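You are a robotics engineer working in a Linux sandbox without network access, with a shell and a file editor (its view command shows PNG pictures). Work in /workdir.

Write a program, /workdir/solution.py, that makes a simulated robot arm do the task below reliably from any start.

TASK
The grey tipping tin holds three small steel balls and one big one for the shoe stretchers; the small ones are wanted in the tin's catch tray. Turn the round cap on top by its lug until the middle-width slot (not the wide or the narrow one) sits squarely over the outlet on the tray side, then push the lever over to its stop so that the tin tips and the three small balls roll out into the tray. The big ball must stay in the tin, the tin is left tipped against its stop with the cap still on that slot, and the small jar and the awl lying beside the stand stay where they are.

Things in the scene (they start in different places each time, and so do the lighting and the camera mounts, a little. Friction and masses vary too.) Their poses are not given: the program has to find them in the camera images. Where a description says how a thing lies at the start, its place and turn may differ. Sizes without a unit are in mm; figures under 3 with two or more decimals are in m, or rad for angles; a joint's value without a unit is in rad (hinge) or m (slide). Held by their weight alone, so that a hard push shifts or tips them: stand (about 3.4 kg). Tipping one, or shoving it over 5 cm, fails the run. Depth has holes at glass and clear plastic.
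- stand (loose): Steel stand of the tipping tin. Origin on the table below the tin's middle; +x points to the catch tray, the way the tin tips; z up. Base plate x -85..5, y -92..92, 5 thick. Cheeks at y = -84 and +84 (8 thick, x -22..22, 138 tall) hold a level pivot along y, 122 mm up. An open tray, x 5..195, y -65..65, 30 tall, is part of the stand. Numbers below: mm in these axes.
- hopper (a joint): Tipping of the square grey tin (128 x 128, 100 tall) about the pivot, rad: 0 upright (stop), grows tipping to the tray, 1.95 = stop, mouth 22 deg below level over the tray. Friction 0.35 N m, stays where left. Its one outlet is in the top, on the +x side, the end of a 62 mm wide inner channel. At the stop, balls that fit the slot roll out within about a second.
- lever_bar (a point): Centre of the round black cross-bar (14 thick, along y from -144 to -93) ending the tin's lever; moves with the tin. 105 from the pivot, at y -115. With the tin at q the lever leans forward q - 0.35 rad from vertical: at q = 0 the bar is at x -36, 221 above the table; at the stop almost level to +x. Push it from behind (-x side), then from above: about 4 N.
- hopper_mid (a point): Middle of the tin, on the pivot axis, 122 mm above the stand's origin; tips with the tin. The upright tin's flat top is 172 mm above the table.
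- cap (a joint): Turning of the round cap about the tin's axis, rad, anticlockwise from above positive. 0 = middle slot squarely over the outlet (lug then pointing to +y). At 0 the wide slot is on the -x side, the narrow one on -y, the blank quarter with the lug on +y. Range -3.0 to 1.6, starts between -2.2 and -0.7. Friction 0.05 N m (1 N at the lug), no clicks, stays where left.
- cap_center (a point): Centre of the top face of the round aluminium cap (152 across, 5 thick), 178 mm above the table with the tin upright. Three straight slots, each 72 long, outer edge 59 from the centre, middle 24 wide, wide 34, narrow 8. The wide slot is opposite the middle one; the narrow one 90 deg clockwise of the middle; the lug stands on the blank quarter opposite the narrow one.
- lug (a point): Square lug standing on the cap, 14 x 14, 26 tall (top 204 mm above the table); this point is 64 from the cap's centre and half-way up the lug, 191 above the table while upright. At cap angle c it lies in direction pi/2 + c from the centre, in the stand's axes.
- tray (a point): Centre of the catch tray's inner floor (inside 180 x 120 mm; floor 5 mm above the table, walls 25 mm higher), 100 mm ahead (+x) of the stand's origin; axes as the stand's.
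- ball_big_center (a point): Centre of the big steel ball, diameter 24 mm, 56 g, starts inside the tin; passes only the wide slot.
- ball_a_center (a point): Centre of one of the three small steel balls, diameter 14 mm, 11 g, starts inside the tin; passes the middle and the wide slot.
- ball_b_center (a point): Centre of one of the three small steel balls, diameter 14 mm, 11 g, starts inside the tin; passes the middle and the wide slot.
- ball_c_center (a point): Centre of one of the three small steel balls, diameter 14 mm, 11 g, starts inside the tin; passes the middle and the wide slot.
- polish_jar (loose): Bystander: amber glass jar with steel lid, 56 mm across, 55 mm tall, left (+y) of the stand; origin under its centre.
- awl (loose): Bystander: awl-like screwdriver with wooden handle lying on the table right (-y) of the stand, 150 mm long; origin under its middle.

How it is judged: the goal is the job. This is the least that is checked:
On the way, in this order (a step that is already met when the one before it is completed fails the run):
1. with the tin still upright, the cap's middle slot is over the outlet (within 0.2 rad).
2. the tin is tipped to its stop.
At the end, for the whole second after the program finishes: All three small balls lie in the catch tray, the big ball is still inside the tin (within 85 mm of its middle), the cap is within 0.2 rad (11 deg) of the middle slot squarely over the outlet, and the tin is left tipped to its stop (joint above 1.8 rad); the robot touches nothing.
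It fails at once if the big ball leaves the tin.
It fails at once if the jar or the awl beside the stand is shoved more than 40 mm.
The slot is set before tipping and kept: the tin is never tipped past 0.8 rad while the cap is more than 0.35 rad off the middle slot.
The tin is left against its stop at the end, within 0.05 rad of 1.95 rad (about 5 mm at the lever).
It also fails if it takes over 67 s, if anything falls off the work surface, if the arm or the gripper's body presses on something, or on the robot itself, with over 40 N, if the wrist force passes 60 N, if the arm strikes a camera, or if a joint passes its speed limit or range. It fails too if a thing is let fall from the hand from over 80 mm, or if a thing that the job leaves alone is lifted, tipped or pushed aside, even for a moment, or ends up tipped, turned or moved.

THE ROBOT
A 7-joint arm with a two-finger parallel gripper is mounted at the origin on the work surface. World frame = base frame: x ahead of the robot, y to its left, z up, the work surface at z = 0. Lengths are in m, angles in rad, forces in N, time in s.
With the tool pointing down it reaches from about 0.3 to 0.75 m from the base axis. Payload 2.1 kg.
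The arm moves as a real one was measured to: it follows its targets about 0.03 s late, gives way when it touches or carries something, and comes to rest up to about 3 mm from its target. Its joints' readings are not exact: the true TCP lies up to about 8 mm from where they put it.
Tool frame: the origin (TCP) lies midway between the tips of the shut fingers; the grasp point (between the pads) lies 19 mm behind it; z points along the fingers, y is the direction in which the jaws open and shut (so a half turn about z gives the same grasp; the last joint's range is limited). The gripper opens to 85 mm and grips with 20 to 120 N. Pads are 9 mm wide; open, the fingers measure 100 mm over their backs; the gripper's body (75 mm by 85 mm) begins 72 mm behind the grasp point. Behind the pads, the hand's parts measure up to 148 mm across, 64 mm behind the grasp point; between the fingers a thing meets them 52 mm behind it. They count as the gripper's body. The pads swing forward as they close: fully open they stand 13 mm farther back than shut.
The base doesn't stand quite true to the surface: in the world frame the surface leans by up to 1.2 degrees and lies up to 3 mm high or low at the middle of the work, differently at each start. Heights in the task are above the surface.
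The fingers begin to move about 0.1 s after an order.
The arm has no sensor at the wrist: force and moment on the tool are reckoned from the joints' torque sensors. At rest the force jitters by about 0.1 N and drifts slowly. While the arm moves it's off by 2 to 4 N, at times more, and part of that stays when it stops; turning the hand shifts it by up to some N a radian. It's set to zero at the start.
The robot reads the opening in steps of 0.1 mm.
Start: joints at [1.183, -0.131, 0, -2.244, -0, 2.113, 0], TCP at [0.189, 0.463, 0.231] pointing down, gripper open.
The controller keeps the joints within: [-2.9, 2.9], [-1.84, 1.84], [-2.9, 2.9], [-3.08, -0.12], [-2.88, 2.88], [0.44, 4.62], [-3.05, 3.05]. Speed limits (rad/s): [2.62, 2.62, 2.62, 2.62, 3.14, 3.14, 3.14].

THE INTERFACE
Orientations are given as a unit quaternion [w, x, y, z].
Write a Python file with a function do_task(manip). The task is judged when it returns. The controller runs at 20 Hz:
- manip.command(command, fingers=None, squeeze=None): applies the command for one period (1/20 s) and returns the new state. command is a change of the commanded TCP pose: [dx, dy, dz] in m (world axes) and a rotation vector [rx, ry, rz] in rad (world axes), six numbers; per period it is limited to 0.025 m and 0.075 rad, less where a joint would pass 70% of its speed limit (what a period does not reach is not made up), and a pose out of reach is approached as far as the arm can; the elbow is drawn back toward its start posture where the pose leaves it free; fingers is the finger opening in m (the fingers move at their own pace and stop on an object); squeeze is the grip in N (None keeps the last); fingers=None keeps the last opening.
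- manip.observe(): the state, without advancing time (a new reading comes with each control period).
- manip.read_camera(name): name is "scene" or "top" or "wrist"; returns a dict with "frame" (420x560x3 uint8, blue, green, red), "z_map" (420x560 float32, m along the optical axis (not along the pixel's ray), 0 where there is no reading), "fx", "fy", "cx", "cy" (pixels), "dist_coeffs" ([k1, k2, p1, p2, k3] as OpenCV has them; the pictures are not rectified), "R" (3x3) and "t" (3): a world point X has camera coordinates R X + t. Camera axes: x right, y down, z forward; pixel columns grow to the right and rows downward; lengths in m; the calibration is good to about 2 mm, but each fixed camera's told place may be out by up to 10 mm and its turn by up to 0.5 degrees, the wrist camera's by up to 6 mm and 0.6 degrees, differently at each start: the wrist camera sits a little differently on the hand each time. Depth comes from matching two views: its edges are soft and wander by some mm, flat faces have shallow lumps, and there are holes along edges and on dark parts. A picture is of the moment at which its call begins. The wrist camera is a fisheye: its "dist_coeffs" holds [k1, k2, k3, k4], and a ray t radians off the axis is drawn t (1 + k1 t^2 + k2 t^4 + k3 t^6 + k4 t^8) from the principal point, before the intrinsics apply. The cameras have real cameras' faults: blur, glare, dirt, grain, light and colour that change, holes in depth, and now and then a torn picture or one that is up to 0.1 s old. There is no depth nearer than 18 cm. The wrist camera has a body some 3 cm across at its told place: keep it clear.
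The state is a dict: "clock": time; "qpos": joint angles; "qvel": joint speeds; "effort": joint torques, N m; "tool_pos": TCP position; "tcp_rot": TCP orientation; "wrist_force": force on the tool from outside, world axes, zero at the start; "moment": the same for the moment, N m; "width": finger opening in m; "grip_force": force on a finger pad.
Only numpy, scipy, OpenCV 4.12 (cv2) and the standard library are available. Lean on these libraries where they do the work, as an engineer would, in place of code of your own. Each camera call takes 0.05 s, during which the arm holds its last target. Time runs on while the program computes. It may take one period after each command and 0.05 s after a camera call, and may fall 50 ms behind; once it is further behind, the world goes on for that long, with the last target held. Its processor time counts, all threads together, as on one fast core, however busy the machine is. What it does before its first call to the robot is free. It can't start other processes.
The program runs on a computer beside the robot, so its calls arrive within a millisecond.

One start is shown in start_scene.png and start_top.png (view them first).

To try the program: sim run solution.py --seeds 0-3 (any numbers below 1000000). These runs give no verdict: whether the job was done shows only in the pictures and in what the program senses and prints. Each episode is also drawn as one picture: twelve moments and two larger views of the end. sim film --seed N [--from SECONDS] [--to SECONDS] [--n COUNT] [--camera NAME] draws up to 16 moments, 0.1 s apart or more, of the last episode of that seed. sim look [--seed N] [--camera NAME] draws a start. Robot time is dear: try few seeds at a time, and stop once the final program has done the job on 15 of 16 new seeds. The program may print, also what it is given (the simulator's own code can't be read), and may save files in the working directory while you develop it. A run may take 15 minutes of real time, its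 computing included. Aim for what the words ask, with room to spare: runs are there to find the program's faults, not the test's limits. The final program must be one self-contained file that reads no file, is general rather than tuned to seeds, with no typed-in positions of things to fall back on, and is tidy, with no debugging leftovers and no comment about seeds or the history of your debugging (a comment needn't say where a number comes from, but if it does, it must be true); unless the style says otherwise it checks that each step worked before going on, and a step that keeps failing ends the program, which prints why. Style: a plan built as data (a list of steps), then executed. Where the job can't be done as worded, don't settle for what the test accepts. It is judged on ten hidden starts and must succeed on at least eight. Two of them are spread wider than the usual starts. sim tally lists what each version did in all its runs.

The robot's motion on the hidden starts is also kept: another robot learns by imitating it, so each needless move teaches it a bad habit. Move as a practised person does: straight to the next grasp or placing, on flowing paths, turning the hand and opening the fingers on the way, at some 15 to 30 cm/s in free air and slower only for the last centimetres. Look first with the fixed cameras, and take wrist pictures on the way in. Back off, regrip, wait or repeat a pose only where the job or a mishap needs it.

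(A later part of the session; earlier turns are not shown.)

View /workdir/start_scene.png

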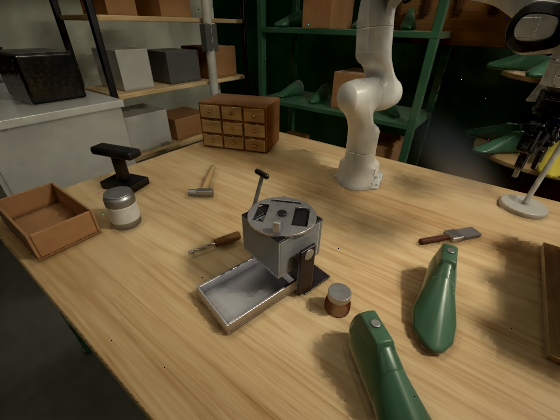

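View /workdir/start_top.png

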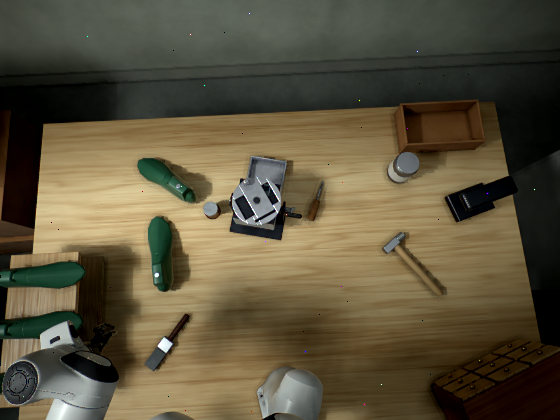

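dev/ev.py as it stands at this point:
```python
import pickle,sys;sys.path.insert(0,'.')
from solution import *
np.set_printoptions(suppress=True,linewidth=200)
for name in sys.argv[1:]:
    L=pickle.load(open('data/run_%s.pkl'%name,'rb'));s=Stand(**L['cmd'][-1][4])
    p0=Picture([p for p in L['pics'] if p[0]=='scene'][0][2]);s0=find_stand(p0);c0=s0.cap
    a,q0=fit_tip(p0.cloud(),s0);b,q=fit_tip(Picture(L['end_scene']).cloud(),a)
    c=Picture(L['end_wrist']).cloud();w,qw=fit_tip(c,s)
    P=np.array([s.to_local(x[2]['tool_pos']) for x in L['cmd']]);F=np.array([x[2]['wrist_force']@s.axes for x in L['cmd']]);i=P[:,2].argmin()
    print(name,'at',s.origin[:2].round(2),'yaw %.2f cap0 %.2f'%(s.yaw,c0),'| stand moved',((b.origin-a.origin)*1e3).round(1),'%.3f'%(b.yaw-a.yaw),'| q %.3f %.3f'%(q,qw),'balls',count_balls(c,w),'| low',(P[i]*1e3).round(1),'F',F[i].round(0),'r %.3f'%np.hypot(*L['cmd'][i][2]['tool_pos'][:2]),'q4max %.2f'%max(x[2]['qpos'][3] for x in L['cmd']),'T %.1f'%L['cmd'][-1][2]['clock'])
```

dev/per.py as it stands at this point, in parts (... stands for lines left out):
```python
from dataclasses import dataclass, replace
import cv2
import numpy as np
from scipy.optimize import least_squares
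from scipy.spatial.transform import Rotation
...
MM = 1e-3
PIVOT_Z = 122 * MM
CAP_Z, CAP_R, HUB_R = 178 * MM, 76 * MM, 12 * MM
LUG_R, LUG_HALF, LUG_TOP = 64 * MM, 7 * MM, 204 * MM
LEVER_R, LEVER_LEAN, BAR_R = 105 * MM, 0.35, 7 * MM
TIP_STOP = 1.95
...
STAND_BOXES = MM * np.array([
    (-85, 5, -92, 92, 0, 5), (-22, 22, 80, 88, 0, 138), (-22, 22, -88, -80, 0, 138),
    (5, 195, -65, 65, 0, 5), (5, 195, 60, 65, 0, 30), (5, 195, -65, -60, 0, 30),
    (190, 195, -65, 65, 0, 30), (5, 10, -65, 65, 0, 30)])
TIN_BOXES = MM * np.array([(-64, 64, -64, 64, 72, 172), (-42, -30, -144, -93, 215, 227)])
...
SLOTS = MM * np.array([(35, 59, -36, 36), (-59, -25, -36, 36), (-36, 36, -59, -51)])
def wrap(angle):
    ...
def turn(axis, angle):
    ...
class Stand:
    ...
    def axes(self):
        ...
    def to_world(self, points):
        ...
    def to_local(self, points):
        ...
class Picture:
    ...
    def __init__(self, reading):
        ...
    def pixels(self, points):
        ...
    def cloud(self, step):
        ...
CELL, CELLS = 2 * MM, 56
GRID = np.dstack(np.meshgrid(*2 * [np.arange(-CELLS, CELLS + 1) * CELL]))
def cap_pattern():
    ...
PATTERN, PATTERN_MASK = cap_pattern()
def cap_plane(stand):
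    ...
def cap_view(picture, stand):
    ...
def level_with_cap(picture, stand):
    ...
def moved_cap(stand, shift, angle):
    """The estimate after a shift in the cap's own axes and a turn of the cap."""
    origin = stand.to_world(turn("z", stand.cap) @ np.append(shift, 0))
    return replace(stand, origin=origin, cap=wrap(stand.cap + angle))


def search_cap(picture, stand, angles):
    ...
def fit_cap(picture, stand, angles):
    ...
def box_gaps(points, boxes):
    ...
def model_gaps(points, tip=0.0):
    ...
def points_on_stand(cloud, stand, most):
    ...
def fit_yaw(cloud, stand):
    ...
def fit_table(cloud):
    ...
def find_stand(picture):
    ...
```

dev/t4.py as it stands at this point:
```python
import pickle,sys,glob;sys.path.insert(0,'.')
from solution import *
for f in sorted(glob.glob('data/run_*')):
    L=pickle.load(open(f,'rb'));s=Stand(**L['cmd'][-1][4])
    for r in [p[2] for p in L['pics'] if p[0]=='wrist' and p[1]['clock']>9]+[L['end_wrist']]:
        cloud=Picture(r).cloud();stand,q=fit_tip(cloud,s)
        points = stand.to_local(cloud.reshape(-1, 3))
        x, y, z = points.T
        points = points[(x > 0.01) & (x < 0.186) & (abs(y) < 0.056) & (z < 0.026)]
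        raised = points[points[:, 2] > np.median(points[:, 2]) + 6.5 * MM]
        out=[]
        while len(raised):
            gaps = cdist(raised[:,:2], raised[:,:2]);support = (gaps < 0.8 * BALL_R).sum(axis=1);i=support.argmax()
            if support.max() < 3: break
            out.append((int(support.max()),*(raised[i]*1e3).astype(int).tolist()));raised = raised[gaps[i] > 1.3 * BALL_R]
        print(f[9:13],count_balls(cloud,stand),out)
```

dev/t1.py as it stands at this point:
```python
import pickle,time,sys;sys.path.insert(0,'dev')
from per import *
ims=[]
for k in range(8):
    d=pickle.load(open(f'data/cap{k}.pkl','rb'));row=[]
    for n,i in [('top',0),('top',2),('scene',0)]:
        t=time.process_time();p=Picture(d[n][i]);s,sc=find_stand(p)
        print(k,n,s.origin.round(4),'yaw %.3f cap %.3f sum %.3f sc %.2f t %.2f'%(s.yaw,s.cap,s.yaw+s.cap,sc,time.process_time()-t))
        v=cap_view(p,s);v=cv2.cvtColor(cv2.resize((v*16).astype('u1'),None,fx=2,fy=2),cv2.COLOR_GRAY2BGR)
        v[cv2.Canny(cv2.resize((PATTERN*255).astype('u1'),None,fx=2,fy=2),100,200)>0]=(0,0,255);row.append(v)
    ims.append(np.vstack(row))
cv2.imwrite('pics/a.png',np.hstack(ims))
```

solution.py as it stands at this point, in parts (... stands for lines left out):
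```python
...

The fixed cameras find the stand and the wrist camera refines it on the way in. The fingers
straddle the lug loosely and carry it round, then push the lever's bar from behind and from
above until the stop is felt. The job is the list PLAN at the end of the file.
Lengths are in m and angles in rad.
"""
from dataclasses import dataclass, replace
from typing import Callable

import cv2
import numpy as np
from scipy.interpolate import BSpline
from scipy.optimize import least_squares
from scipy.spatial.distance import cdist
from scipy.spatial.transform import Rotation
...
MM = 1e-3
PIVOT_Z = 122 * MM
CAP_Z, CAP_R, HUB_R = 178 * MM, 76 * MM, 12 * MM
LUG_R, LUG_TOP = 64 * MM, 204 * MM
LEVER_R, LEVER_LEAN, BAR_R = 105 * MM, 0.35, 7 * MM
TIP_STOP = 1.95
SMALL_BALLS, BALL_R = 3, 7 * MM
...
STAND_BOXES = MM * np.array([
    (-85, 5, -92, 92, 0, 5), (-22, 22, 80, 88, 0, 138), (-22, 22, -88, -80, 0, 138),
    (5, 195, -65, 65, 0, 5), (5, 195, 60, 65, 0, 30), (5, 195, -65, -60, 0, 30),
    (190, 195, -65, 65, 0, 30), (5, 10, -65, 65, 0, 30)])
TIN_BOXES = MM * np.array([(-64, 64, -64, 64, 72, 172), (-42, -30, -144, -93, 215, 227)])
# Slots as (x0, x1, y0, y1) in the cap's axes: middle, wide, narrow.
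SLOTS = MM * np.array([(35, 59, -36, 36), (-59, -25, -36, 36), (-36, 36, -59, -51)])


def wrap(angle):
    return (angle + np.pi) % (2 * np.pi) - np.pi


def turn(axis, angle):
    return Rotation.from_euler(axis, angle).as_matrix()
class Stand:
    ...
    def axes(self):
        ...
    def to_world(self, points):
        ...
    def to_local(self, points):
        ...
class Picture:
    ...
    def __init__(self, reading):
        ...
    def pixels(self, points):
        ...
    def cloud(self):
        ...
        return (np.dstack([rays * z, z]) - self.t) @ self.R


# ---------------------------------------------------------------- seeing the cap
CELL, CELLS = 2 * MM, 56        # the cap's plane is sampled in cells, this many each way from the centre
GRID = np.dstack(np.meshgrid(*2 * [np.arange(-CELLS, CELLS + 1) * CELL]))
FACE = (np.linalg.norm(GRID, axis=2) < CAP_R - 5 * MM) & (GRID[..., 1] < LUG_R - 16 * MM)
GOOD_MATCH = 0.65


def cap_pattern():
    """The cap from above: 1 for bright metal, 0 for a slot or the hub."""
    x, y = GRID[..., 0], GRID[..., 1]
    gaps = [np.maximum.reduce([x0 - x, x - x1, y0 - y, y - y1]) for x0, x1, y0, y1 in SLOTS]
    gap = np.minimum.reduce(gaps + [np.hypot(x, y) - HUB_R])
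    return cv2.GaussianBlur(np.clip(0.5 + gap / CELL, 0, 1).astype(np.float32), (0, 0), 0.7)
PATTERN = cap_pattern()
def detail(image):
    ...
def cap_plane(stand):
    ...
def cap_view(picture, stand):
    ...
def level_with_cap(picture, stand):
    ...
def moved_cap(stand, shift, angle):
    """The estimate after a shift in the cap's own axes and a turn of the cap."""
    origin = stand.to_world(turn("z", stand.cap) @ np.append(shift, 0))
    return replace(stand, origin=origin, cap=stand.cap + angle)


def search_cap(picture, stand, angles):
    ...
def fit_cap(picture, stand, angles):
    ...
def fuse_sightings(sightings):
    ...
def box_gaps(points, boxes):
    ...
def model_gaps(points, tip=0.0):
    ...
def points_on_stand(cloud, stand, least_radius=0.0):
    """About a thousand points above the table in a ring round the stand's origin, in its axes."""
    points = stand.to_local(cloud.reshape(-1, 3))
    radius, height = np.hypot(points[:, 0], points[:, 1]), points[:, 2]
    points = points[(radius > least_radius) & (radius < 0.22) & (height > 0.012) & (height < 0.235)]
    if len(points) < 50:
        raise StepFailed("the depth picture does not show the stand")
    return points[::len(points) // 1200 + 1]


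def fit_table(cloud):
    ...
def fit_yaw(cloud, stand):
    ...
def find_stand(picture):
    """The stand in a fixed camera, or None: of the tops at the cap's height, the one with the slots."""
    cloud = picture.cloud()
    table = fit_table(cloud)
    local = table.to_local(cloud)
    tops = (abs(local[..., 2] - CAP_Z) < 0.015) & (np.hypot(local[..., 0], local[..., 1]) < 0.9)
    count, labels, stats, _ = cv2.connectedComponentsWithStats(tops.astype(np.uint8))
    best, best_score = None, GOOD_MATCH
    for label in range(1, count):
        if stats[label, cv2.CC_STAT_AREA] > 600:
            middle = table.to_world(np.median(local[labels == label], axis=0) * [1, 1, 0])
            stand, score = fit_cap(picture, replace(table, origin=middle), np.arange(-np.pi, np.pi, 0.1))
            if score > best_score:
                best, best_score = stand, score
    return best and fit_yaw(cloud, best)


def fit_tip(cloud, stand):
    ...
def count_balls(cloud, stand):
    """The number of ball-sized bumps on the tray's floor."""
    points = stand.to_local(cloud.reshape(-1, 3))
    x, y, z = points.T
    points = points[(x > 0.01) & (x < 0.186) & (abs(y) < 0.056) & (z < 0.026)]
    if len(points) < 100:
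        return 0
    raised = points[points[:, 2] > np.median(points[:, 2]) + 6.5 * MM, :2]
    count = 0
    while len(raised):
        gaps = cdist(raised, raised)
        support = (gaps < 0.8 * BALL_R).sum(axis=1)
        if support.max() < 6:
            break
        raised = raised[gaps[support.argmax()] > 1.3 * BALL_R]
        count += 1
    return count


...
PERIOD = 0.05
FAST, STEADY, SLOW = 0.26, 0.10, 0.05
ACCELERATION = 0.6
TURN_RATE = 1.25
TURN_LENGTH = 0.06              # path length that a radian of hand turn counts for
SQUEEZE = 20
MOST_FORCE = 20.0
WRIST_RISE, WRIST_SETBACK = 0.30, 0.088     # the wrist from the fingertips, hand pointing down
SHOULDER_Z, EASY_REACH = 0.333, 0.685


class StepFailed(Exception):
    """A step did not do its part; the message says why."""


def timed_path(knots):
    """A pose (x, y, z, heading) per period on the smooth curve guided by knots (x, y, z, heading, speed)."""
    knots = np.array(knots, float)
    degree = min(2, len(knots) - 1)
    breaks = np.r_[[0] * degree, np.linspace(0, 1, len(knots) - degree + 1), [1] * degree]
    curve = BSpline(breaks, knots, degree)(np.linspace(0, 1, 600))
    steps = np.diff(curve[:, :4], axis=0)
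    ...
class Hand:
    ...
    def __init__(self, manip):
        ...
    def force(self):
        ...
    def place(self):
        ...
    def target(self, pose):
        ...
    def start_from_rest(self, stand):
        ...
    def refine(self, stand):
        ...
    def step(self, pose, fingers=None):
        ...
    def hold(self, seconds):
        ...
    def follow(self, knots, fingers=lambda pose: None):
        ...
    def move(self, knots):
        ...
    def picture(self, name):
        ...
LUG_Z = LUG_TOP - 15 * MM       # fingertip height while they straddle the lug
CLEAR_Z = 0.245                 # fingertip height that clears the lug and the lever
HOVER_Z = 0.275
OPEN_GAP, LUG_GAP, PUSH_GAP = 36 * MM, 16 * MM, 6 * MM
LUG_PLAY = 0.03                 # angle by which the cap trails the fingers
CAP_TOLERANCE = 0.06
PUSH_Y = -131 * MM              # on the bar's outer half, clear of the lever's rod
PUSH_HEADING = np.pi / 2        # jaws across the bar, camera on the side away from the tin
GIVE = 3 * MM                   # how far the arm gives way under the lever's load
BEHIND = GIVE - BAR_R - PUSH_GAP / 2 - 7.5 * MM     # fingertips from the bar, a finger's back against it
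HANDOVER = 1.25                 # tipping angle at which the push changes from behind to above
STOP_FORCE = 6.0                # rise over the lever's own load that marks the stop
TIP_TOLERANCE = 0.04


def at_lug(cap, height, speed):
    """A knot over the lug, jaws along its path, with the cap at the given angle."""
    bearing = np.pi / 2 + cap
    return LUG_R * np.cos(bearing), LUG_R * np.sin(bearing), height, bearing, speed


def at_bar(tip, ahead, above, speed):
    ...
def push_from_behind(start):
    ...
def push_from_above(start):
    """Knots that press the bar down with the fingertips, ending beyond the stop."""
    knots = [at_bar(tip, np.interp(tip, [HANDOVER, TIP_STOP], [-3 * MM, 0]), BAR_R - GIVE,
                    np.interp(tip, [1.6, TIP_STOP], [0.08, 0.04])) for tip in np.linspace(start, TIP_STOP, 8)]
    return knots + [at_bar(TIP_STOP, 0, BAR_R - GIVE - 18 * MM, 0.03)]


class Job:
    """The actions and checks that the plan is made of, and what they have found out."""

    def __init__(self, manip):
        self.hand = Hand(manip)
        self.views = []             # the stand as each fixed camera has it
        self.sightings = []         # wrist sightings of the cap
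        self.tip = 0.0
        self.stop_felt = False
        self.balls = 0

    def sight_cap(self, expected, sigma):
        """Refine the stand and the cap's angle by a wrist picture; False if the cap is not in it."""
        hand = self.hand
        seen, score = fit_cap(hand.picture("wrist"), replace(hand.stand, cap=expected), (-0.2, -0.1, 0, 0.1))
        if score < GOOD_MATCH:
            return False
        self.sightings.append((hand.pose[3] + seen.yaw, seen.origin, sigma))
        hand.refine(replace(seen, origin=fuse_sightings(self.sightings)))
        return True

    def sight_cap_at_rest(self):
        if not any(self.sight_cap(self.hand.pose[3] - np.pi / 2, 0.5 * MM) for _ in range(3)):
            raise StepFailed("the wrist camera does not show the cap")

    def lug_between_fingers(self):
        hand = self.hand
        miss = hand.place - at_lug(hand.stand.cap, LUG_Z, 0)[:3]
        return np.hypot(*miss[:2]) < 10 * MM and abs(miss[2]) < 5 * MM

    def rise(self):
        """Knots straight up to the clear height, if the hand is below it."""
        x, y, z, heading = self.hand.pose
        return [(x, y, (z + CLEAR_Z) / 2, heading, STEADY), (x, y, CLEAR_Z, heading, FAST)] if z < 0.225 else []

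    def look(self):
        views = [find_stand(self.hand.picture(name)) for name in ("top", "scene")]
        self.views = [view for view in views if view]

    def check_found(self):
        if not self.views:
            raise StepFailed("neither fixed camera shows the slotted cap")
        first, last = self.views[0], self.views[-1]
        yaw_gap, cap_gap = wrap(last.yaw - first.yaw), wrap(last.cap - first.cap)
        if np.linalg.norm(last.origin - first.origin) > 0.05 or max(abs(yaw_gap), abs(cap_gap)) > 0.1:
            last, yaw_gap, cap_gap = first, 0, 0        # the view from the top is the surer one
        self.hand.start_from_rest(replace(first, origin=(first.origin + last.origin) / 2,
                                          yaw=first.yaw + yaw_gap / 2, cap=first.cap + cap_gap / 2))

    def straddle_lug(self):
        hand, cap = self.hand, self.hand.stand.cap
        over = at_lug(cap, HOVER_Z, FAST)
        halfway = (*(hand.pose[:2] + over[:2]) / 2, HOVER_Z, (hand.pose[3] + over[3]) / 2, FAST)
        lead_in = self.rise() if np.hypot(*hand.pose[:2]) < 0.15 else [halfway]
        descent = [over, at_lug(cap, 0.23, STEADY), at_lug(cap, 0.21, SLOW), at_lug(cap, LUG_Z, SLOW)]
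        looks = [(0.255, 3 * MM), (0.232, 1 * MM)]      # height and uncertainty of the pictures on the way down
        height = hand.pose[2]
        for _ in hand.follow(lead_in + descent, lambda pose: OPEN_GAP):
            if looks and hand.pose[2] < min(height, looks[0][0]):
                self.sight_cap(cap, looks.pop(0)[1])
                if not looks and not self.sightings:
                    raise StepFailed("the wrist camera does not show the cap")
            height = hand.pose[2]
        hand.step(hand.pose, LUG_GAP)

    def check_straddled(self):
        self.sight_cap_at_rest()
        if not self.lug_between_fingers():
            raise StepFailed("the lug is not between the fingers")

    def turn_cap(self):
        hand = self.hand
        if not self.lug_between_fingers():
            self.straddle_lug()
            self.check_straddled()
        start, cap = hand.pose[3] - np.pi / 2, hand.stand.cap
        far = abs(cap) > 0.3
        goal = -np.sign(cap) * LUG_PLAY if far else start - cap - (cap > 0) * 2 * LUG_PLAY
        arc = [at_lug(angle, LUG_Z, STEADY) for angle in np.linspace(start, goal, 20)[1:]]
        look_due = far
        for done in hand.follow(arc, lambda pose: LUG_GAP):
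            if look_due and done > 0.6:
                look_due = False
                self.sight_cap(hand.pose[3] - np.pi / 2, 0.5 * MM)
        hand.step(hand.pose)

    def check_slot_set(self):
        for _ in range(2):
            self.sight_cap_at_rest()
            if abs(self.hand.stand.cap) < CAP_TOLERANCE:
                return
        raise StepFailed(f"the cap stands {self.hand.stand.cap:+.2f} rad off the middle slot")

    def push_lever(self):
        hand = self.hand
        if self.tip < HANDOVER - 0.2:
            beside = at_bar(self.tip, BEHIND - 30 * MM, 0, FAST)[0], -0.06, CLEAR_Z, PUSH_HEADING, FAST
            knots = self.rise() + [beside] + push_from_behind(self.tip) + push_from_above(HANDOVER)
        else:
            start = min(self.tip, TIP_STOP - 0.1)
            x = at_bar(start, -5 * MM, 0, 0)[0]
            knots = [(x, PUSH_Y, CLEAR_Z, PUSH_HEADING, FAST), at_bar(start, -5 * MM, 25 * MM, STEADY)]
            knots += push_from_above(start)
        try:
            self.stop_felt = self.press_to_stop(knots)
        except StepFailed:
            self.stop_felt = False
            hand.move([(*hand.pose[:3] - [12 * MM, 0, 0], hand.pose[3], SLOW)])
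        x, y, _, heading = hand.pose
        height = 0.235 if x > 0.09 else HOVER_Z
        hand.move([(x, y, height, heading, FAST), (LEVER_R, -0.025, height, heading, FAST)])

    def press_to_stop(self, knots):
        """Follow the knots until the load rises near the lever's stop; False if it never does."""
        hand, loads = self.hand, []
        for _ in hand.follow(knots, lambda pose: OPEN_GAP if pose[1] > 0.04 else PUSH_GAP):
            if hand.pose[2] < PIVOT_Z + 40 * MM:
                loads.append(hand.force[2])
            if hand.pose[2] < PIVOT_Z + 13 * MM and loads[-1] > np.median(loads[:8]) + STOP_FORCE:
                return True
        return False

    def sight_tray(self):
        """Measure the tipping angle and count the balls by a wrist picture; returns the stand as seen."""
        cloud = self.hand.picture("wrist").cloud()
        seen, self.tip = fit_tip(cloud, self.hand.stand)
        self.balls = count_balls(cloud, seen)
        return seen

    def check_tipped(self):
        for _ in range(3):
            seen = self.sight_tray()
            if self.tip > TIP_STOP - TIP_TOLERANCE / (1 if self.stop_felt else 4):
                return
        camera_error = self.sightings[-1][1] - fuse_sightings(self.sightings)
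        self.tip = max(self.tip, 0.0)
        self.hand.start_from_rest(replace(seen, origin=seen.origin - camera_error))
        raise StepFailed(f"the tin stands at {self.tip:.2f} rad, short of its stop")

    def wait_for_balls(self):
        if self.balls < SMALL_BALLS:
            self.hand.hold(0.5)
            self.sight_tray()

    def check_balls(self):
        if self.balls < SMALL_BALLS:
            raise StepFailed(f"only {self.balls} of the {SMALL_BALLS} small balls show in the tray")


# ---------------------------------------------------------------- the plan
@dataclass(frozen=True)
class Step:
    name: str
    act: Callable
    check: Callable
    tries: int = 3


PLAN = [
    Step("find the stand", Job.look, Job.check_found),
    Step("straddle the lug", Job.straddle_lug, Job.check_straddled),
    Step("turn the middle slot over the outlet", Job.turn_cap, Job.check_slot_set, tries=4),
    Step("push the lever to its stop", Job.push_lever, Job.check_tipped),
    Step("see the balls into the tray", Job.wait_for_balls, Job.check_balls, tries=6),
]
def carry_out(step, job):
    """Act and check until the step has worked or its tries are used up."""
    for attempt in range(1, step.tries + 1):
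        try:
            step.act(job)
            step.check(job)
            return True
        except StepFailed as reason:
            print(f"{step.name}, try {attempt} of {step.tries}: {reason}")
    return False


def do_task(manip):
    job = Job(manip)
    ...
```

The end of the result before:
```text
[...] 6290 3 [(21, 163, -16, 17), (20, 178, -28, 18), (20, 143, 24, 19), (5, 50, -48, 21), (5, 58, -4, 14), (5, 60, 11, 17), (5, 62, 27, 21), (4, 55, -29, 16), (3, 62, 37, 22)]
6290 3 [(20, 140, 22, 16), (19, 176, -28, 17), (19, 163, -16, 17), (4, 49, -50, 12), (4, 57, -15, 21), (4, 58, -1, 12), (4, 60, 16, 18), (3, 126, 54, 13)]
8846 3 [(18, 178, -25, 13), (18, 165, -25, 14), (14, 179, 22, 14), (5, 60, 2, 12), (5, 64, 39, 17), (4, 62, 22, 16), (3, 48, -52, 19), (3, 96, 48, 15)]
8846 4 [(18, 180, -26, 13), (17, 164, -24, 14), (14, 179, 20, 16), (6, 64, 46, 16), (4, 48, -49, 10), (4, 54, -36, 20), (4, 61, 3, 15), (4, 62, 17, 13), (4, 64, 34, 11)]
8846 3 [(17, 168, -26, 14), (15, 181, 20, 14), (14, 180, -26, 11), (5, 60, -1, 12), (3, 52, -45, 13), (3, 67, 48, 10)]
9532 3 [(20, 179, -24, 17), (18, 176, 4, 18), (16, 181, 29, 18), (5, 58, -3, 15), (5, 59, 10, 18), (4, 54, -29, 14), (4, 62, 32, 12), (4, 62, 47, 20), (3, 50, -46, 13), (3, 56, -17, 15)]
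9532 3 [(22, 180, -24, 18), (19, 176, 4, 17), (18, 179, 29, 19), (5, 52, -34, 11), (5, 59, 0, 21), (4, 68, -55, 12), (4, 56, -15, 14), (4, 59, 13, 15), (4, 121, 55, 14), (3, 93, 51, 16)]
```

```bash
cd /workdir; python3 - <<'E'
s=open('solution.py').read()
def rep(a,b):
    global s
    assert s.count(a)==1,a
    s=s.replace(a,b)
rep('''    points = stand.to_local(cloud.reshape(-1, 3))
    x, y, z = points.T
    points = points[(x > 0.01) & (x < 0.186) & (abs(y) < 0.056) & (z < 0.026)]
''','''    points = stand.to_local(cloud)
    x, y, z = np.moveaxis(points, 2, 0)
    soft_edges = cv2.dilate((z > 0.045).astype(np.uint8), np.ones((5, 5), np.uint8)) > 0
    points = points[(x > 0.01) & (x < 0.186) & (abs(y) < 0.056) & (z < 0.026) & ~soft_edges]
''')
rep("support.max() < 6","support.max() < 7")
rep("GOOD_MATCH = 0.65\n","GOOD_MATCH = 0.65\nNEAR_TURNS, ALL_TURNS = (-0.2, -0.1, 0, 0.1), np.arange(-np.pi, np.pi, 0.1)\n")
rep("replace(table, origin=middle), np.arange(-np.pi, np.pi, 0.1))","replace(table, origin=middle), ALL_TURNS)")
rep("cap=stand.cap + angle)","cap=wrap(stand.cap + angle))")
rep("def sight_cap(self, expected, sigma):","def sight_cap(self, expected, sigma, turns=NEAR_TURNS):")
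rep("cap=expected), (-0.2, -0.1, 0, 0.1))","cap=expected), turns)")
rep('''        if not any(self.sight_cap(self.hand.pose[3] - np.pi / 2, 0.5 * MM) for _ in range(3)):
''','''        expected = self.hand.pose[3] - np.pi / 2
        if not any(self.sight_cap(expected, 0.5 * MM, turns) for turns in (NEAR_TURNS, ALL_TURNS, ALL_TURNS)):
''')
rep('''        hand.step(hand.pose)

    def check_slot_set''','''        hand.refine(replace(hand.stand, cap=0.0))
        hand.hold(PERIOD)

    def check_slot_set''')
rep('''        except StepFailed:
            self.stop_felt = False
            hand.move([(*hand.pose[:3] - [12 * MM, 0, 0], hand.pose[3], SLOW)])
''','''        except StepFailed as reason:
            print(f"Backing off the lever: {reason}")
            self.stop_felt = False
            x, y, z, heading = hand.pose
            back = 15 * MM / LEVER_R
            hand.move([(x - back * (z - PIVOT_Z), y, z + back * x, heading, SLOW)])
''')
rep('''        for _ in range(3):
            seen = self.sight_tray()
            if self.tip > TIP_STOP - TIP_TOLERANCE / (1 if self.stop_felt else 4):
''','''        for _ in range(3):
            seen = self.sight_tray()
            if self.tip > TIP_STOP - (TIP_TOLERANCE if self.stop_felt else 0):
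''')
rep("TIP_TOLERANCE = 0.04\n","TIP_TOLERANCE = 0.04            # how far short the camera may read once the stop has been felt\n")
rep("A knot over the lug, jaws along its path, with the cap at the given angle.","A knot over the lug with the cap at the given angle; the wrist camera is then over the cap's centre.")
open('solution.py','w').write(s)
E
python3 dev/t4.py | cut -c1-7 | tr '\n' ' '
cat > dev/f1.py <<'E'

EASY_REACH=0.60
LUG_PLAY0=LUG_PLAY
_tc=Job.turn_cap;_n=[0]
def tc(job):
    global LUG_PLAY
    _n[0]+=1; LUG_PLAY=0.16 if _n[0]==1 else LUG_PLAY0
    _tc(job)
PLAN[2]=replace(PLAN[2],act=tc)
E
cat > dev/f2.py <<'E'

_ps=Job.press_to_stop;_n=[0]
def ps(job,knots):
    _n[0]+=1
    if _n[0]==1: _ps(job,knots[:12]); raise StepFailed('injected')
    if _n[0]==2: return _ps(job,knots[:-4])
    return _ps(job,knots)
Job.press_to_stop=ps
E
cat solution.py dev/f1.py dev/hook.py > dev/r1.py; cat solution.py dev/f2.py dev/hook.py > dev/r2.py
(sim run dev/r1.py --seeds 3; sim run dev/r2.py --seeds 7) | tee dev/last.txt; N=$(grep -oP 'log \K\d+' dev/last.txt); python3 dev/ev.py $N
```

```text
0653 3  0653 3  2559 3  2559 3  2559 3  3725 3  3725 3  6290 3  6290 3  8846 3  8846 3  8846 3  9532 3  9532 3  seed 3: ran (15.33 s, 0.23 s of it while the program computed)
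  peaks (forces smoothed over 0.04 s; joint_speed as a share of its limit): {'wrist_N': 10.14, 'joint_speed': 0.42}
  printed:
    turn the middle slot over the outlet, try 1 of 4: the cap stands +0.15 rad off the middle slot
    Done: cap -0.040 rad off the middle slot, tin at 1.956 rad, 3 balls in the tray.
    log 6290
seed 3 drawn, picture: /workdir/pics/film_16_3.png
1 run
seed 7: ran (19.24 s, 0.44 s of it while the program computed)
  peaks (forces smoothed over 0.04 s; joint_speed as a share of its limit): {'wrist_N': 8.82, 'joint_speed': 0.46}
  printed:
    Backing off the lever: injected
    push the lever to its stop, try 1 of 3: the tin stands at 0.70 rad, short of its stop
    push the lever to its stop, try 2 of 3: the tin stands at 1.67 rad, short of its stop
    Done: cap +0.020 rad off the middle slot, tin at 1.966 rad, 3 balls in the tray.
    log 7700
seed 7 drawn, picture: /workdir/pics/film_17_7.png
1 run
6290 at [ 0.61 -0.08] yaw 0.11 cap0 -1.77 | stand moved [-0.1  0.2  0.2] -0.002 | q 1.961 1.954 balls 3 | low [ 106.  -130.5  124.1] F [-6.  3. 11.] r 0.754 q4max -1.64 T 13.8
7700 at [0.56 0.18] yaw -0.15 cap0 -0.71 | stand moved [-0.   0.2  0.4] -0.002 | q 1.949 1.969 balls 3 | low [ 105.2 -132.3  122.9] F [-5. -0. 12.] r 0.640 q4max -1.51 T 17.7
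```

```bash
cd /workdir; python3 - <<'E'
s=open('solution.py').read()
def rep(a,b):
    global s
    assert s.count(a)==1,a
    s=s.replace(a,b)
i=s.index("    def look(self):");j=s.index("    def straddle_lug")
s=s[:i]+'''    def look(self):
        views = [find_stand(self.hand.picture(name)) for name in ("top", "scene")]
        self.views += [view for view in views if view]

    def check_found(self):
        """Accept the mean of the first two views that agree."""
        for a, b in combinations(self.views, 2):
            yaw_gap, cap_gap = wrap(b.yaw - a.yaw), wrap(b.cap - a.cap)
            if np.linalg.norm(b.origin - a.origin) < 0.05 and abs(yaw_gap) < 0.04 and abs(cap_gap) < 0.08:
                self.hand.start_from_rest(replace(a, origin=(a.origin + b.origin) / 2,
                                                  yaw=a.yaw + yaw_gap / 2, cap=a.cap + cap_gap / 2))
                return
        raise StepFailed("no two pictures from the fixed cameras agree on the stand")

'''+s[j:]
rep("from typing import","from itertools import combinations\nfrom typing import")
c='''class StepFailed(Exception):
    """A step did not do its part; the message says why."""


'''
rep(c,"");rep("def wrap(angle):",c+"def wrap(angle):")
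rep("# the stand as each fixed camera has it","# the stand as each fixed-camera picture has it")
rep("Job.look, Job.check_found)","Job.look, Job.check_found, tries=5)")
open('solution.py','w').write(s)
E
cat > dev/t5.py <<'E'
import pickle,sys,glob;sys.path.insert(0,'.')
from solution import *
import solution
for f in sorted(glob.glob('data/run_*')):
    L=pickle.load(open(f,'rb'));s=Stand(**L['cmd'][-1][4])
    c=Picture(L['end_scene']).cloud();w,q=fit_tip(c,s)
    P=(w.to_local(c.reshape(-1,3))-[0,0,PIVOT_Z])@turn('y',q)+[0,0,PIVOT_Z]
    m=(P[:,2]>.19)&(P[:,2]<.21)&(abs(np.hypot(P[:,0],P[:,1])-.064)<.014)&(P[:,1]>.03)&(abs(P[:,0])<.03)
    print(f[9:13],m.sum(),'lug x mm',np.percentile(P[m,0]*1e3,[10,50,90]).round(1),'cap before tipping %.3f'%s.cap)
E
python3 dev/t5.py; python3 -m pyflakes solution.py 2>&1 | head; sim run solution.py --seeds 100-103
```

```text
0653 60 lug x mm [-9.1 -7.5  0.1] cap before tipping 0.018
2559 51 lug x mm [-9.6 -5.5  6.7] cap before tipping 0.010
3725 46 lug x mm [-9.9 -7.1  1. ] cap before tipping 0.030
6290 40 lug x mm [-4.4 -2.   7.8] cap before tipping -0.040
7700 65 lug x mm [-8.9 -7.5 -2. ] cap before tipping 0.020
8846 31 lug x mm [-9.2 -5.5  6.9] cap before tipping -0.035
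9532 40 lug x mm [-9.2 -7.5 -0.3] cap before tipping 0.021
seed 100: ran (13.22 s, 0.28 s of it while the program computed)
  peaks (forces smoothed over 0.04 s; joint_speed as a share of its limit): {'wrist_N': 9.48, 'joint_speed': 0.4}
  printed:
    Done: cap +0.006 rad off the middle slot, tin at 1.959 rad, 3 balls in the tray.
seed 101: ran (14.19 s, 0.24 s of it while the program computed)
  peaks (forces smoothed over 0.04 s; joint_speed as a share of its limit): {'wrist_N': 8.94, 'joint_speed': 0.41}
  printed:
    Done: cap +0.007 rad off the middle slot, tin at 1.964 rad, 3 balls in the tray.
seed 102: ran (12.7 s, 0.2 s of it while the program computed)
  peaks (forces smoothed over 0.04 s; joint_speed as a share of its limit): {'wrist_N': 11.73, 'joint_speed': 0.39}
  printed:
    Done: cap +0.027 rad off the middle slot, tin at 1.966 rad, 3 balls in the tray.
seed 103: ran (14.52 s, 0.28 s of it while the program computed)
  peaks (forces smoothed over 0.04 s; joint_speed as a share of its limit): {'wrist_N': 10.49, 'joint_speed': 0.42}
  printed:
    Done: cap +0.009 rad off the middle slot, tin at 1.966 rad, 3 balls in the tray.
seed 100 drawn, picture: /workdir/pics/film_21_100.png
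seed 101 drawn, picture: /workdir/pics/film_21_101.png
seed 102 drawn, picture: /workdir/pics/film_21_102.png
seed 103 drawn, picture: /workdir/pics/film_21_103.png
4 run
```

```bash
cd /workdir; sim run solution.py --seeds 104-109
```

```text
seed 104: ran (14.17 s, 0.32 s of it while the program computed)
  peaks (forces smoothed over 0.04 s; joint_speed as a share of its limit): {'wrist_N': 9.33, 'joint_speed': 0.41}
  printed:
    Done: cap -0.019 rad off the middle slot, tin at 1.959 rad, 3 balls in the tray.
seed 105: ran (13.77 s, 0.23 s of it while the program computed)
  peaks (forces smoothed over 0.04 s; joint_speed as a share of its limit): {'wrist_N': 9.08, 'joint_speed': 0.41}
  printed:
    Done: cap +0.022 rad off the middle slot, tin at 1.962 rad, 3 balls in the tray.
seed 106: ran (13.83 s, 0.28 s of it while the program computed)
  peaks (forces smoothed over 0.04 s; joint_speed as a share of its limit): {'wrist_N': 10.13, 'joint_speed': 0.41}
  printed:
    Done: cap +0.001 rad off the middle slot, tin at 1.954 rad, 3 balls in the tray.
seed 107: ran (13.97 s, 0.22 s of it while the program computed)
  peaks (forces smoothed over 0.04 s; joint_speed as a share of its limit): {'wrist_N': 9.97, 'joint_speed': 0.42}
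  printed:
    Done: cap +0.018 rad off the middle slot, tin at 1.955 rad, 3 balls in the tray.
seed 108: ran (14.26 s, 0.21 s of it while the program computed)
  peaks (forces smoothed over 0.04 s; joint_speed as a share of its limit): {'wrist_N': 11.58, 'joint_speed': 0.4}
  printed:
    Done: cap -0.013 rad off the middle slot, tin at 1.954 rad, 3 balls in the tray.
seed 109: ran (12.56 s, 0.16 s of it while the program computed)
  peaks (forces smoothed over 0.04 s; joint_speed as a share of its limit): {'wrist_N': 10.29, 'joint_speed': 0.4}
  printed:
    Done: cap +0.055 rad off the middle slot, tin at 1.965 rad, 3 balls in the tray.
seed 104 drawn, picture: /workdir/pics/film_27_104.png
seed 105 drawn, picture: /workdir/pics/film_27_105.png
seed 106 drawn, picture: /workdir/pics/film_27_106.png
seed 107 drawn, picture: /workdir/pics/film_27_107.png
seed 108 drawn, picture: /workdir/pics/film_27_108.png
seed 109 drawn, picture: /workdir/pics/film_27_109.png
6 run
```

```bash
cd /workdir; sim run solution.py --seeds 110-115; sim tally; python3 - <<'E'
import cv2,glob,numpy as np
ims=[]
for s in range(100,116):
    im=cv2.imread(sorted(glob.glob(f'pics/film_*_{s}.png'))[-1]);c=cv2.resize(im[825:955,235:385],None,fx=3,fy=3,interpolation=cv2.INTER_CUBIC)
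    cv2.putText(c,str(s),(5,25),0,.8,(0,0,255),2);ims.append(c)
cv2.imwrite('pics/a.png',np.vstack([np.hstack(ims[i:i+4]) for i in range(0,16,4)]))
E
```

View /workdir/pics/a.png

View /workdir/pics/film_27_109.png

```text
seed 110: ran (13.76 s, 0.26 s of it while the program computed)
  peaks (forces smoothed over 0.04 s; joint_speed as a share of its limit): {'wrist_N': 9.22, 'joint_speed': 0.41}
  printed:
    Done: cap -0.011 rad off the middle slot, tin at 1.951 rad, 3 balls in the tray.
seed 111: ran (13.92 s, 0.27 s of it while the program computed)
  peaks (forces smoothed over 0.04 s; joint_speed as a share of its limit): {'wrist_N': 9.59, 'joint_speed': 0.42}
  printed:
    Done: cap +0.020 rad off the middle slot, tin at 1.957 rad, 3 balls in the tray.
seed 112: ran (14.24 s, 0.24 s of it while the program computed)
  peaks (forces smoothed over 0.04 s; joint_speed as a share of its limit): {'wrist_N': 10.07, 'joint_speed': 0.41}
  printed:
    Done: cap +0.022 rad off the middle slot, tin at 1.963 rad, 3 balls in the tray.
seed 113: ran (13.82 s, 0.23 s of it while the program computed)
  peaks (forces smoothed over 0.04 s; joint_speed as a share of its limit): {'wrist_N': 9.38, 'joint_speed': 0.42}
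  printed:
    Done: cap +0.056 rad off the middle slot, tin at 1.972 rad, 3 balls in the tray.
seed 114: ran (13.48 s, 0.33 s of it while the program computed)
  peaks (forces smoothed over 0.04 s; joint_speed as a share of its limit): {'wrist_N': 10.72, 'joint_speed': 0.42}
  printed:
    find the stand, try 1 of 5: no two pictures from the fixed cameras agree on the stand
    Done: cap -0.010 rad off the middle slot, tin at 1.957 rad, 3 balls in the tray.
seed 115: ran (13.42 s, 0.27 s of it while the program computed)
  peaks (forces smoothed over 0.04 s; joint_speed as a share of its limit): {'wrist_N': 10.49, 'joint_speed': 0.41}
  printed:
    Done: cap +0.034 rad off the middle slot, tin at 1.958 rad, 3 balls in the tray.
seed 110 drawn, picture: /workdir/pics/film_33_110.png
seed 111 drawn, picture: /workdir/pics/film_33_111.png
seed 112 drawn, picture: /workdir/pics/film_33_112.png
seed 113 drawn, picture: /workdir/pics/film_33_113.png
seed 114 drawn, picture: /workdir/pics/film_33_114.png
seed 115 drawn, picture: /workdir/pics/film_33_115.png
6 run
version 1, dev/cap.py: 8 runs, on seeds 0-7; peak wrist force 0 N, highest fall 0 mm, largest shift of a thing to be left alone 0 mm
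version 2, dev/rec.py: 1 runs, on seeds 1; peak wrist force 10 N, highest fall 4 mm, largest shift of a thing to be left alone 0 mm
version 3, dev/rec.py: 2 runs, on seeds 1-2; peak wrist force 11 N, highest fall 71 mm, largest shift of a thing to be left alone 0 mm
version 4, dev/rec.py: 4 runs, on seeds 3-6; peak wrist force 11 N, highest fall 56 mm, largest shift of a thing to be left alone 0 mm
version 5, dev/r1.py: 1 runs, on seeds 3; peak wrist force 10 N, highest fall 71 mm, largest shift of a thing to be left alone 0 mm
version 6, dev/r2.py: 1 runs, on seeds 7; peak wrist force 9 N, highest fall 24 mm, largest shift of a thing to be left alone 0 mm
version 7, solution.py as it stands: 16 runs, on seeds 100-115; peak wrist force 12 N, highest fall 68 mm, largest shift of a thing to be left alone 0 mm
```

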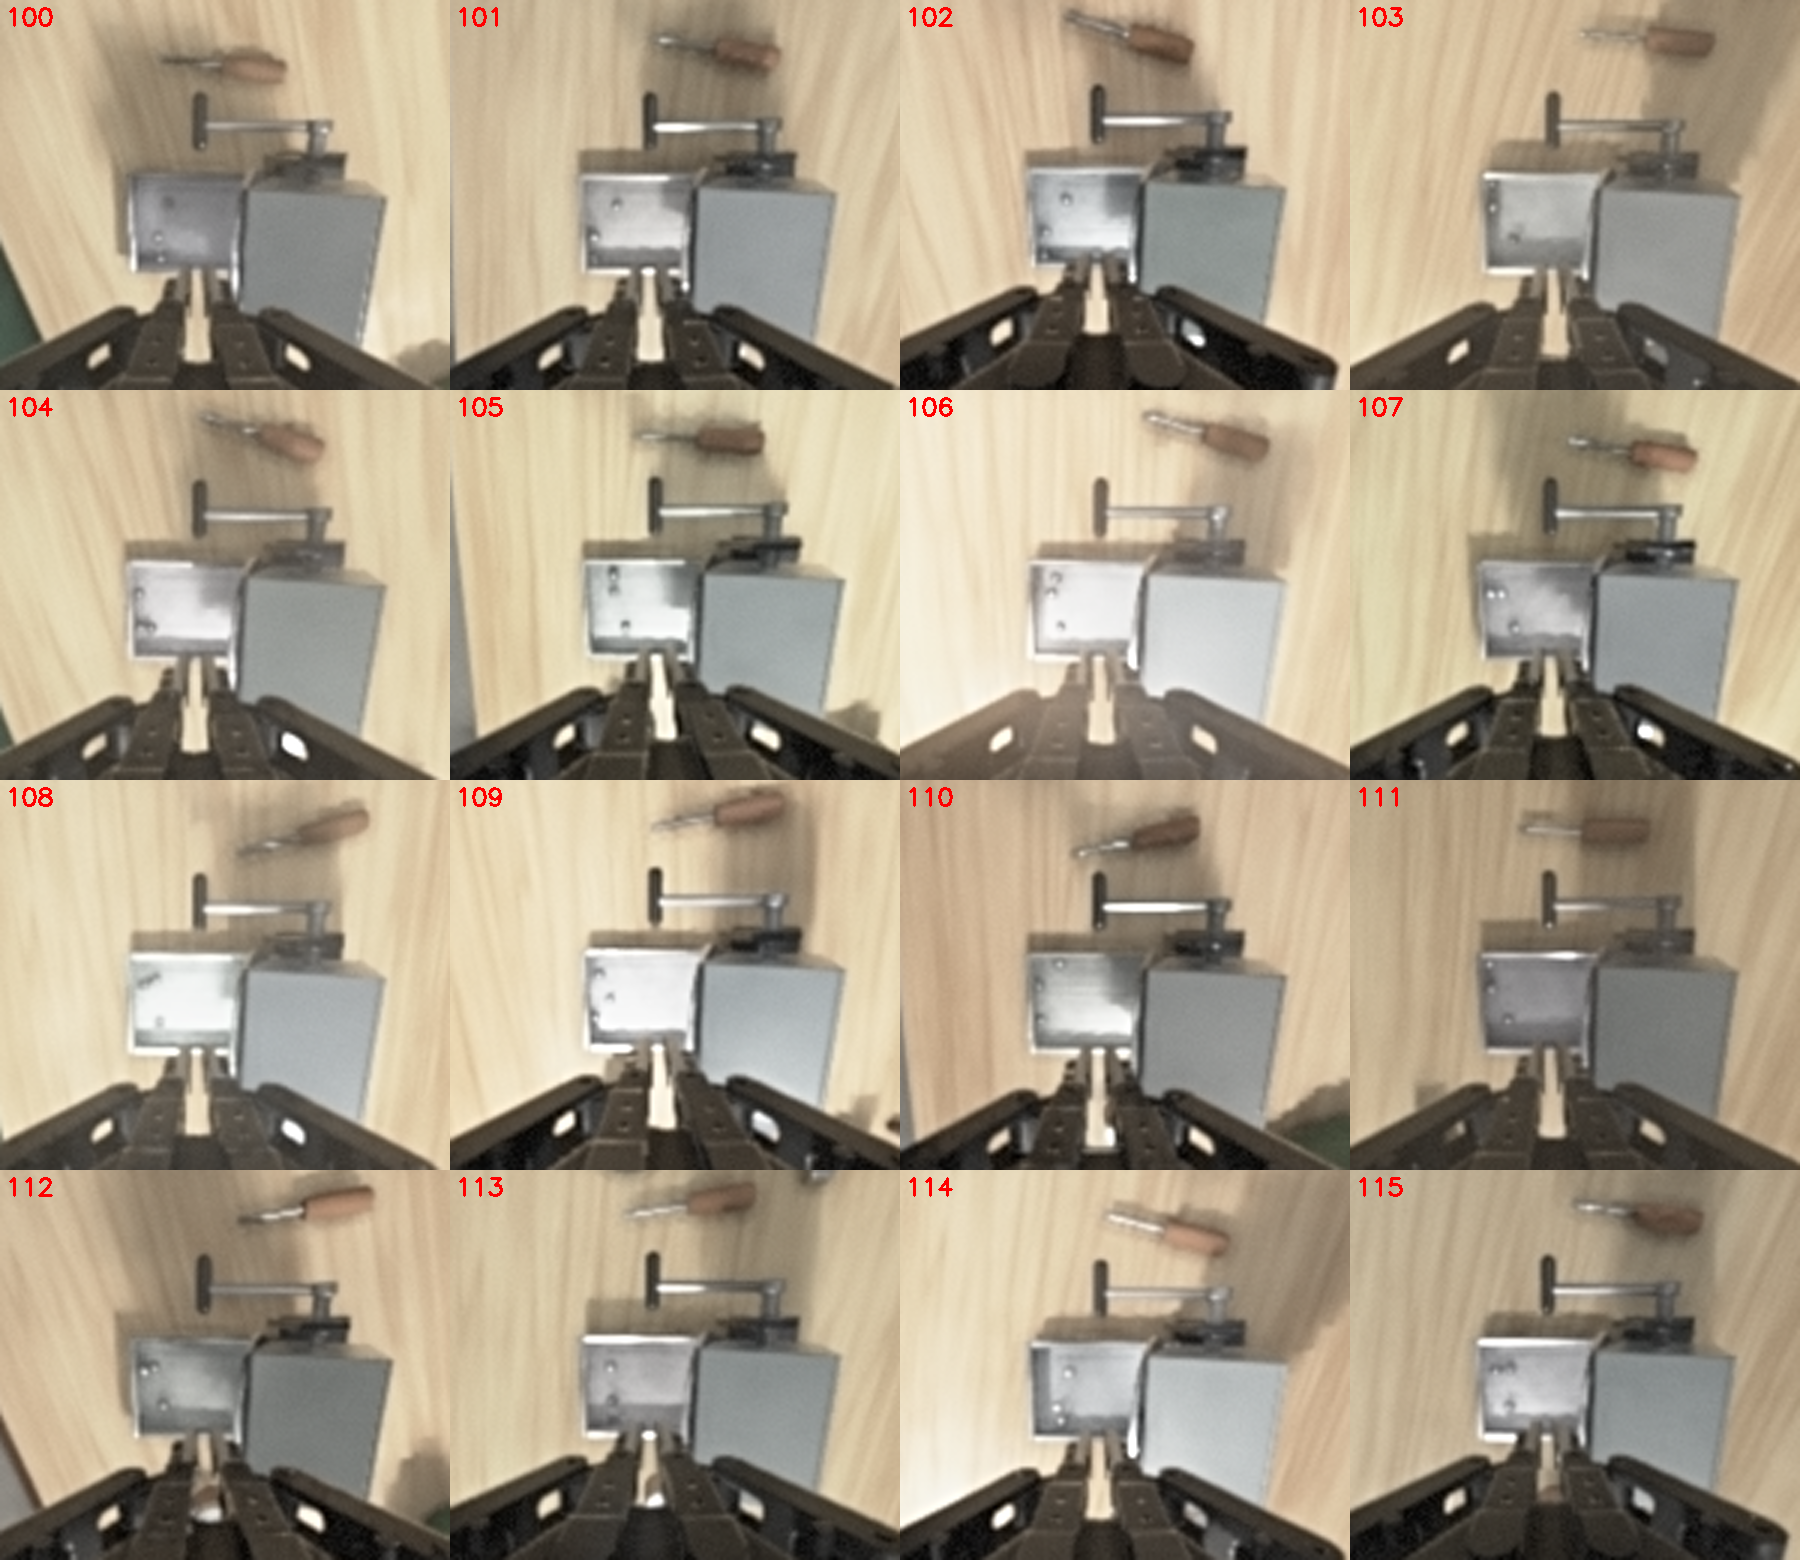

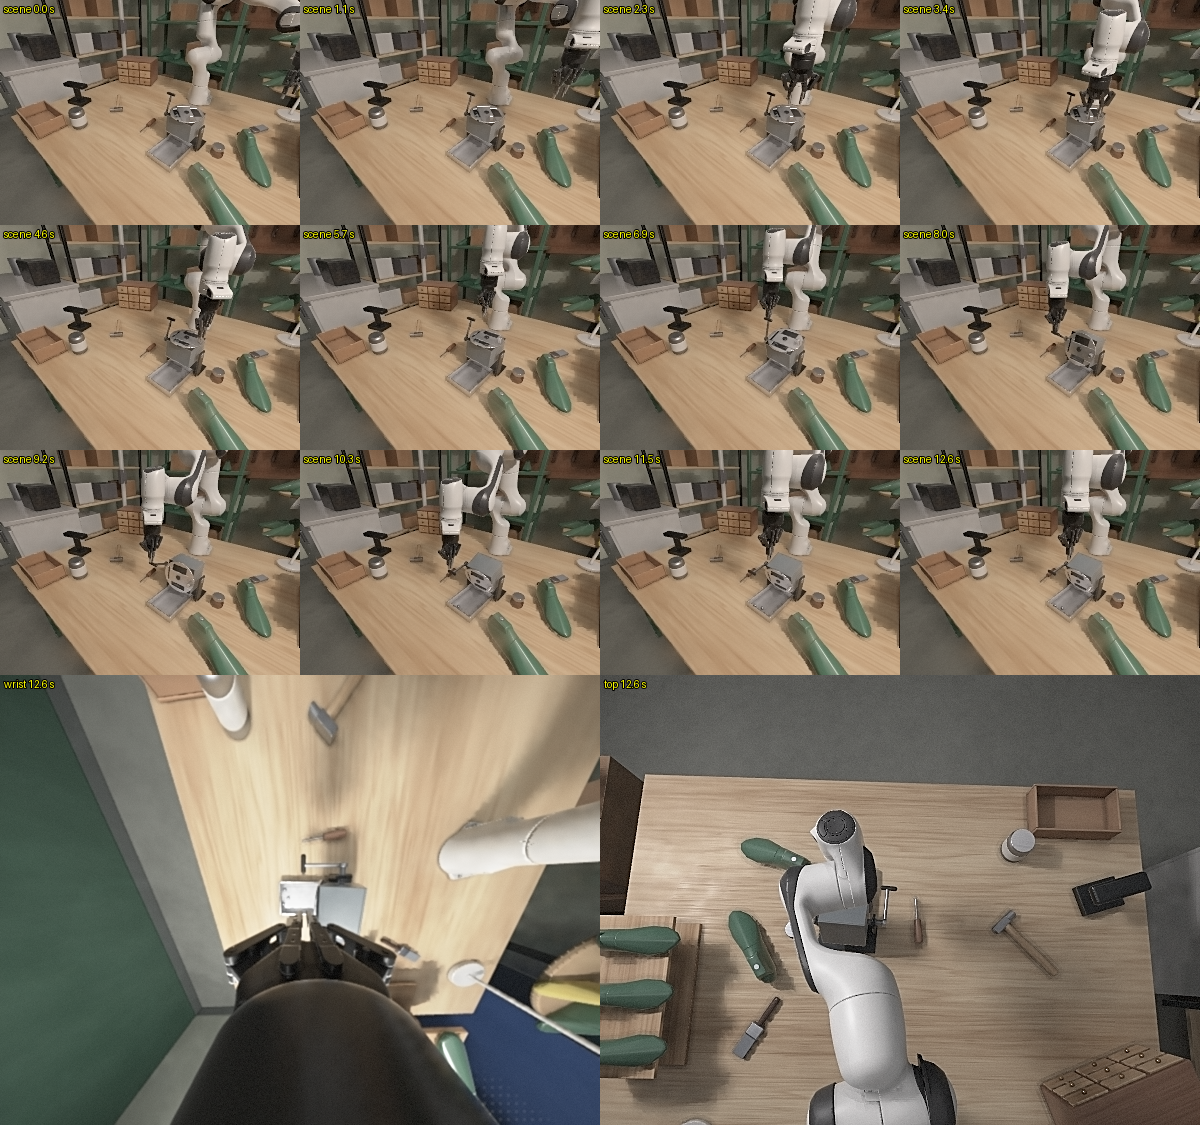

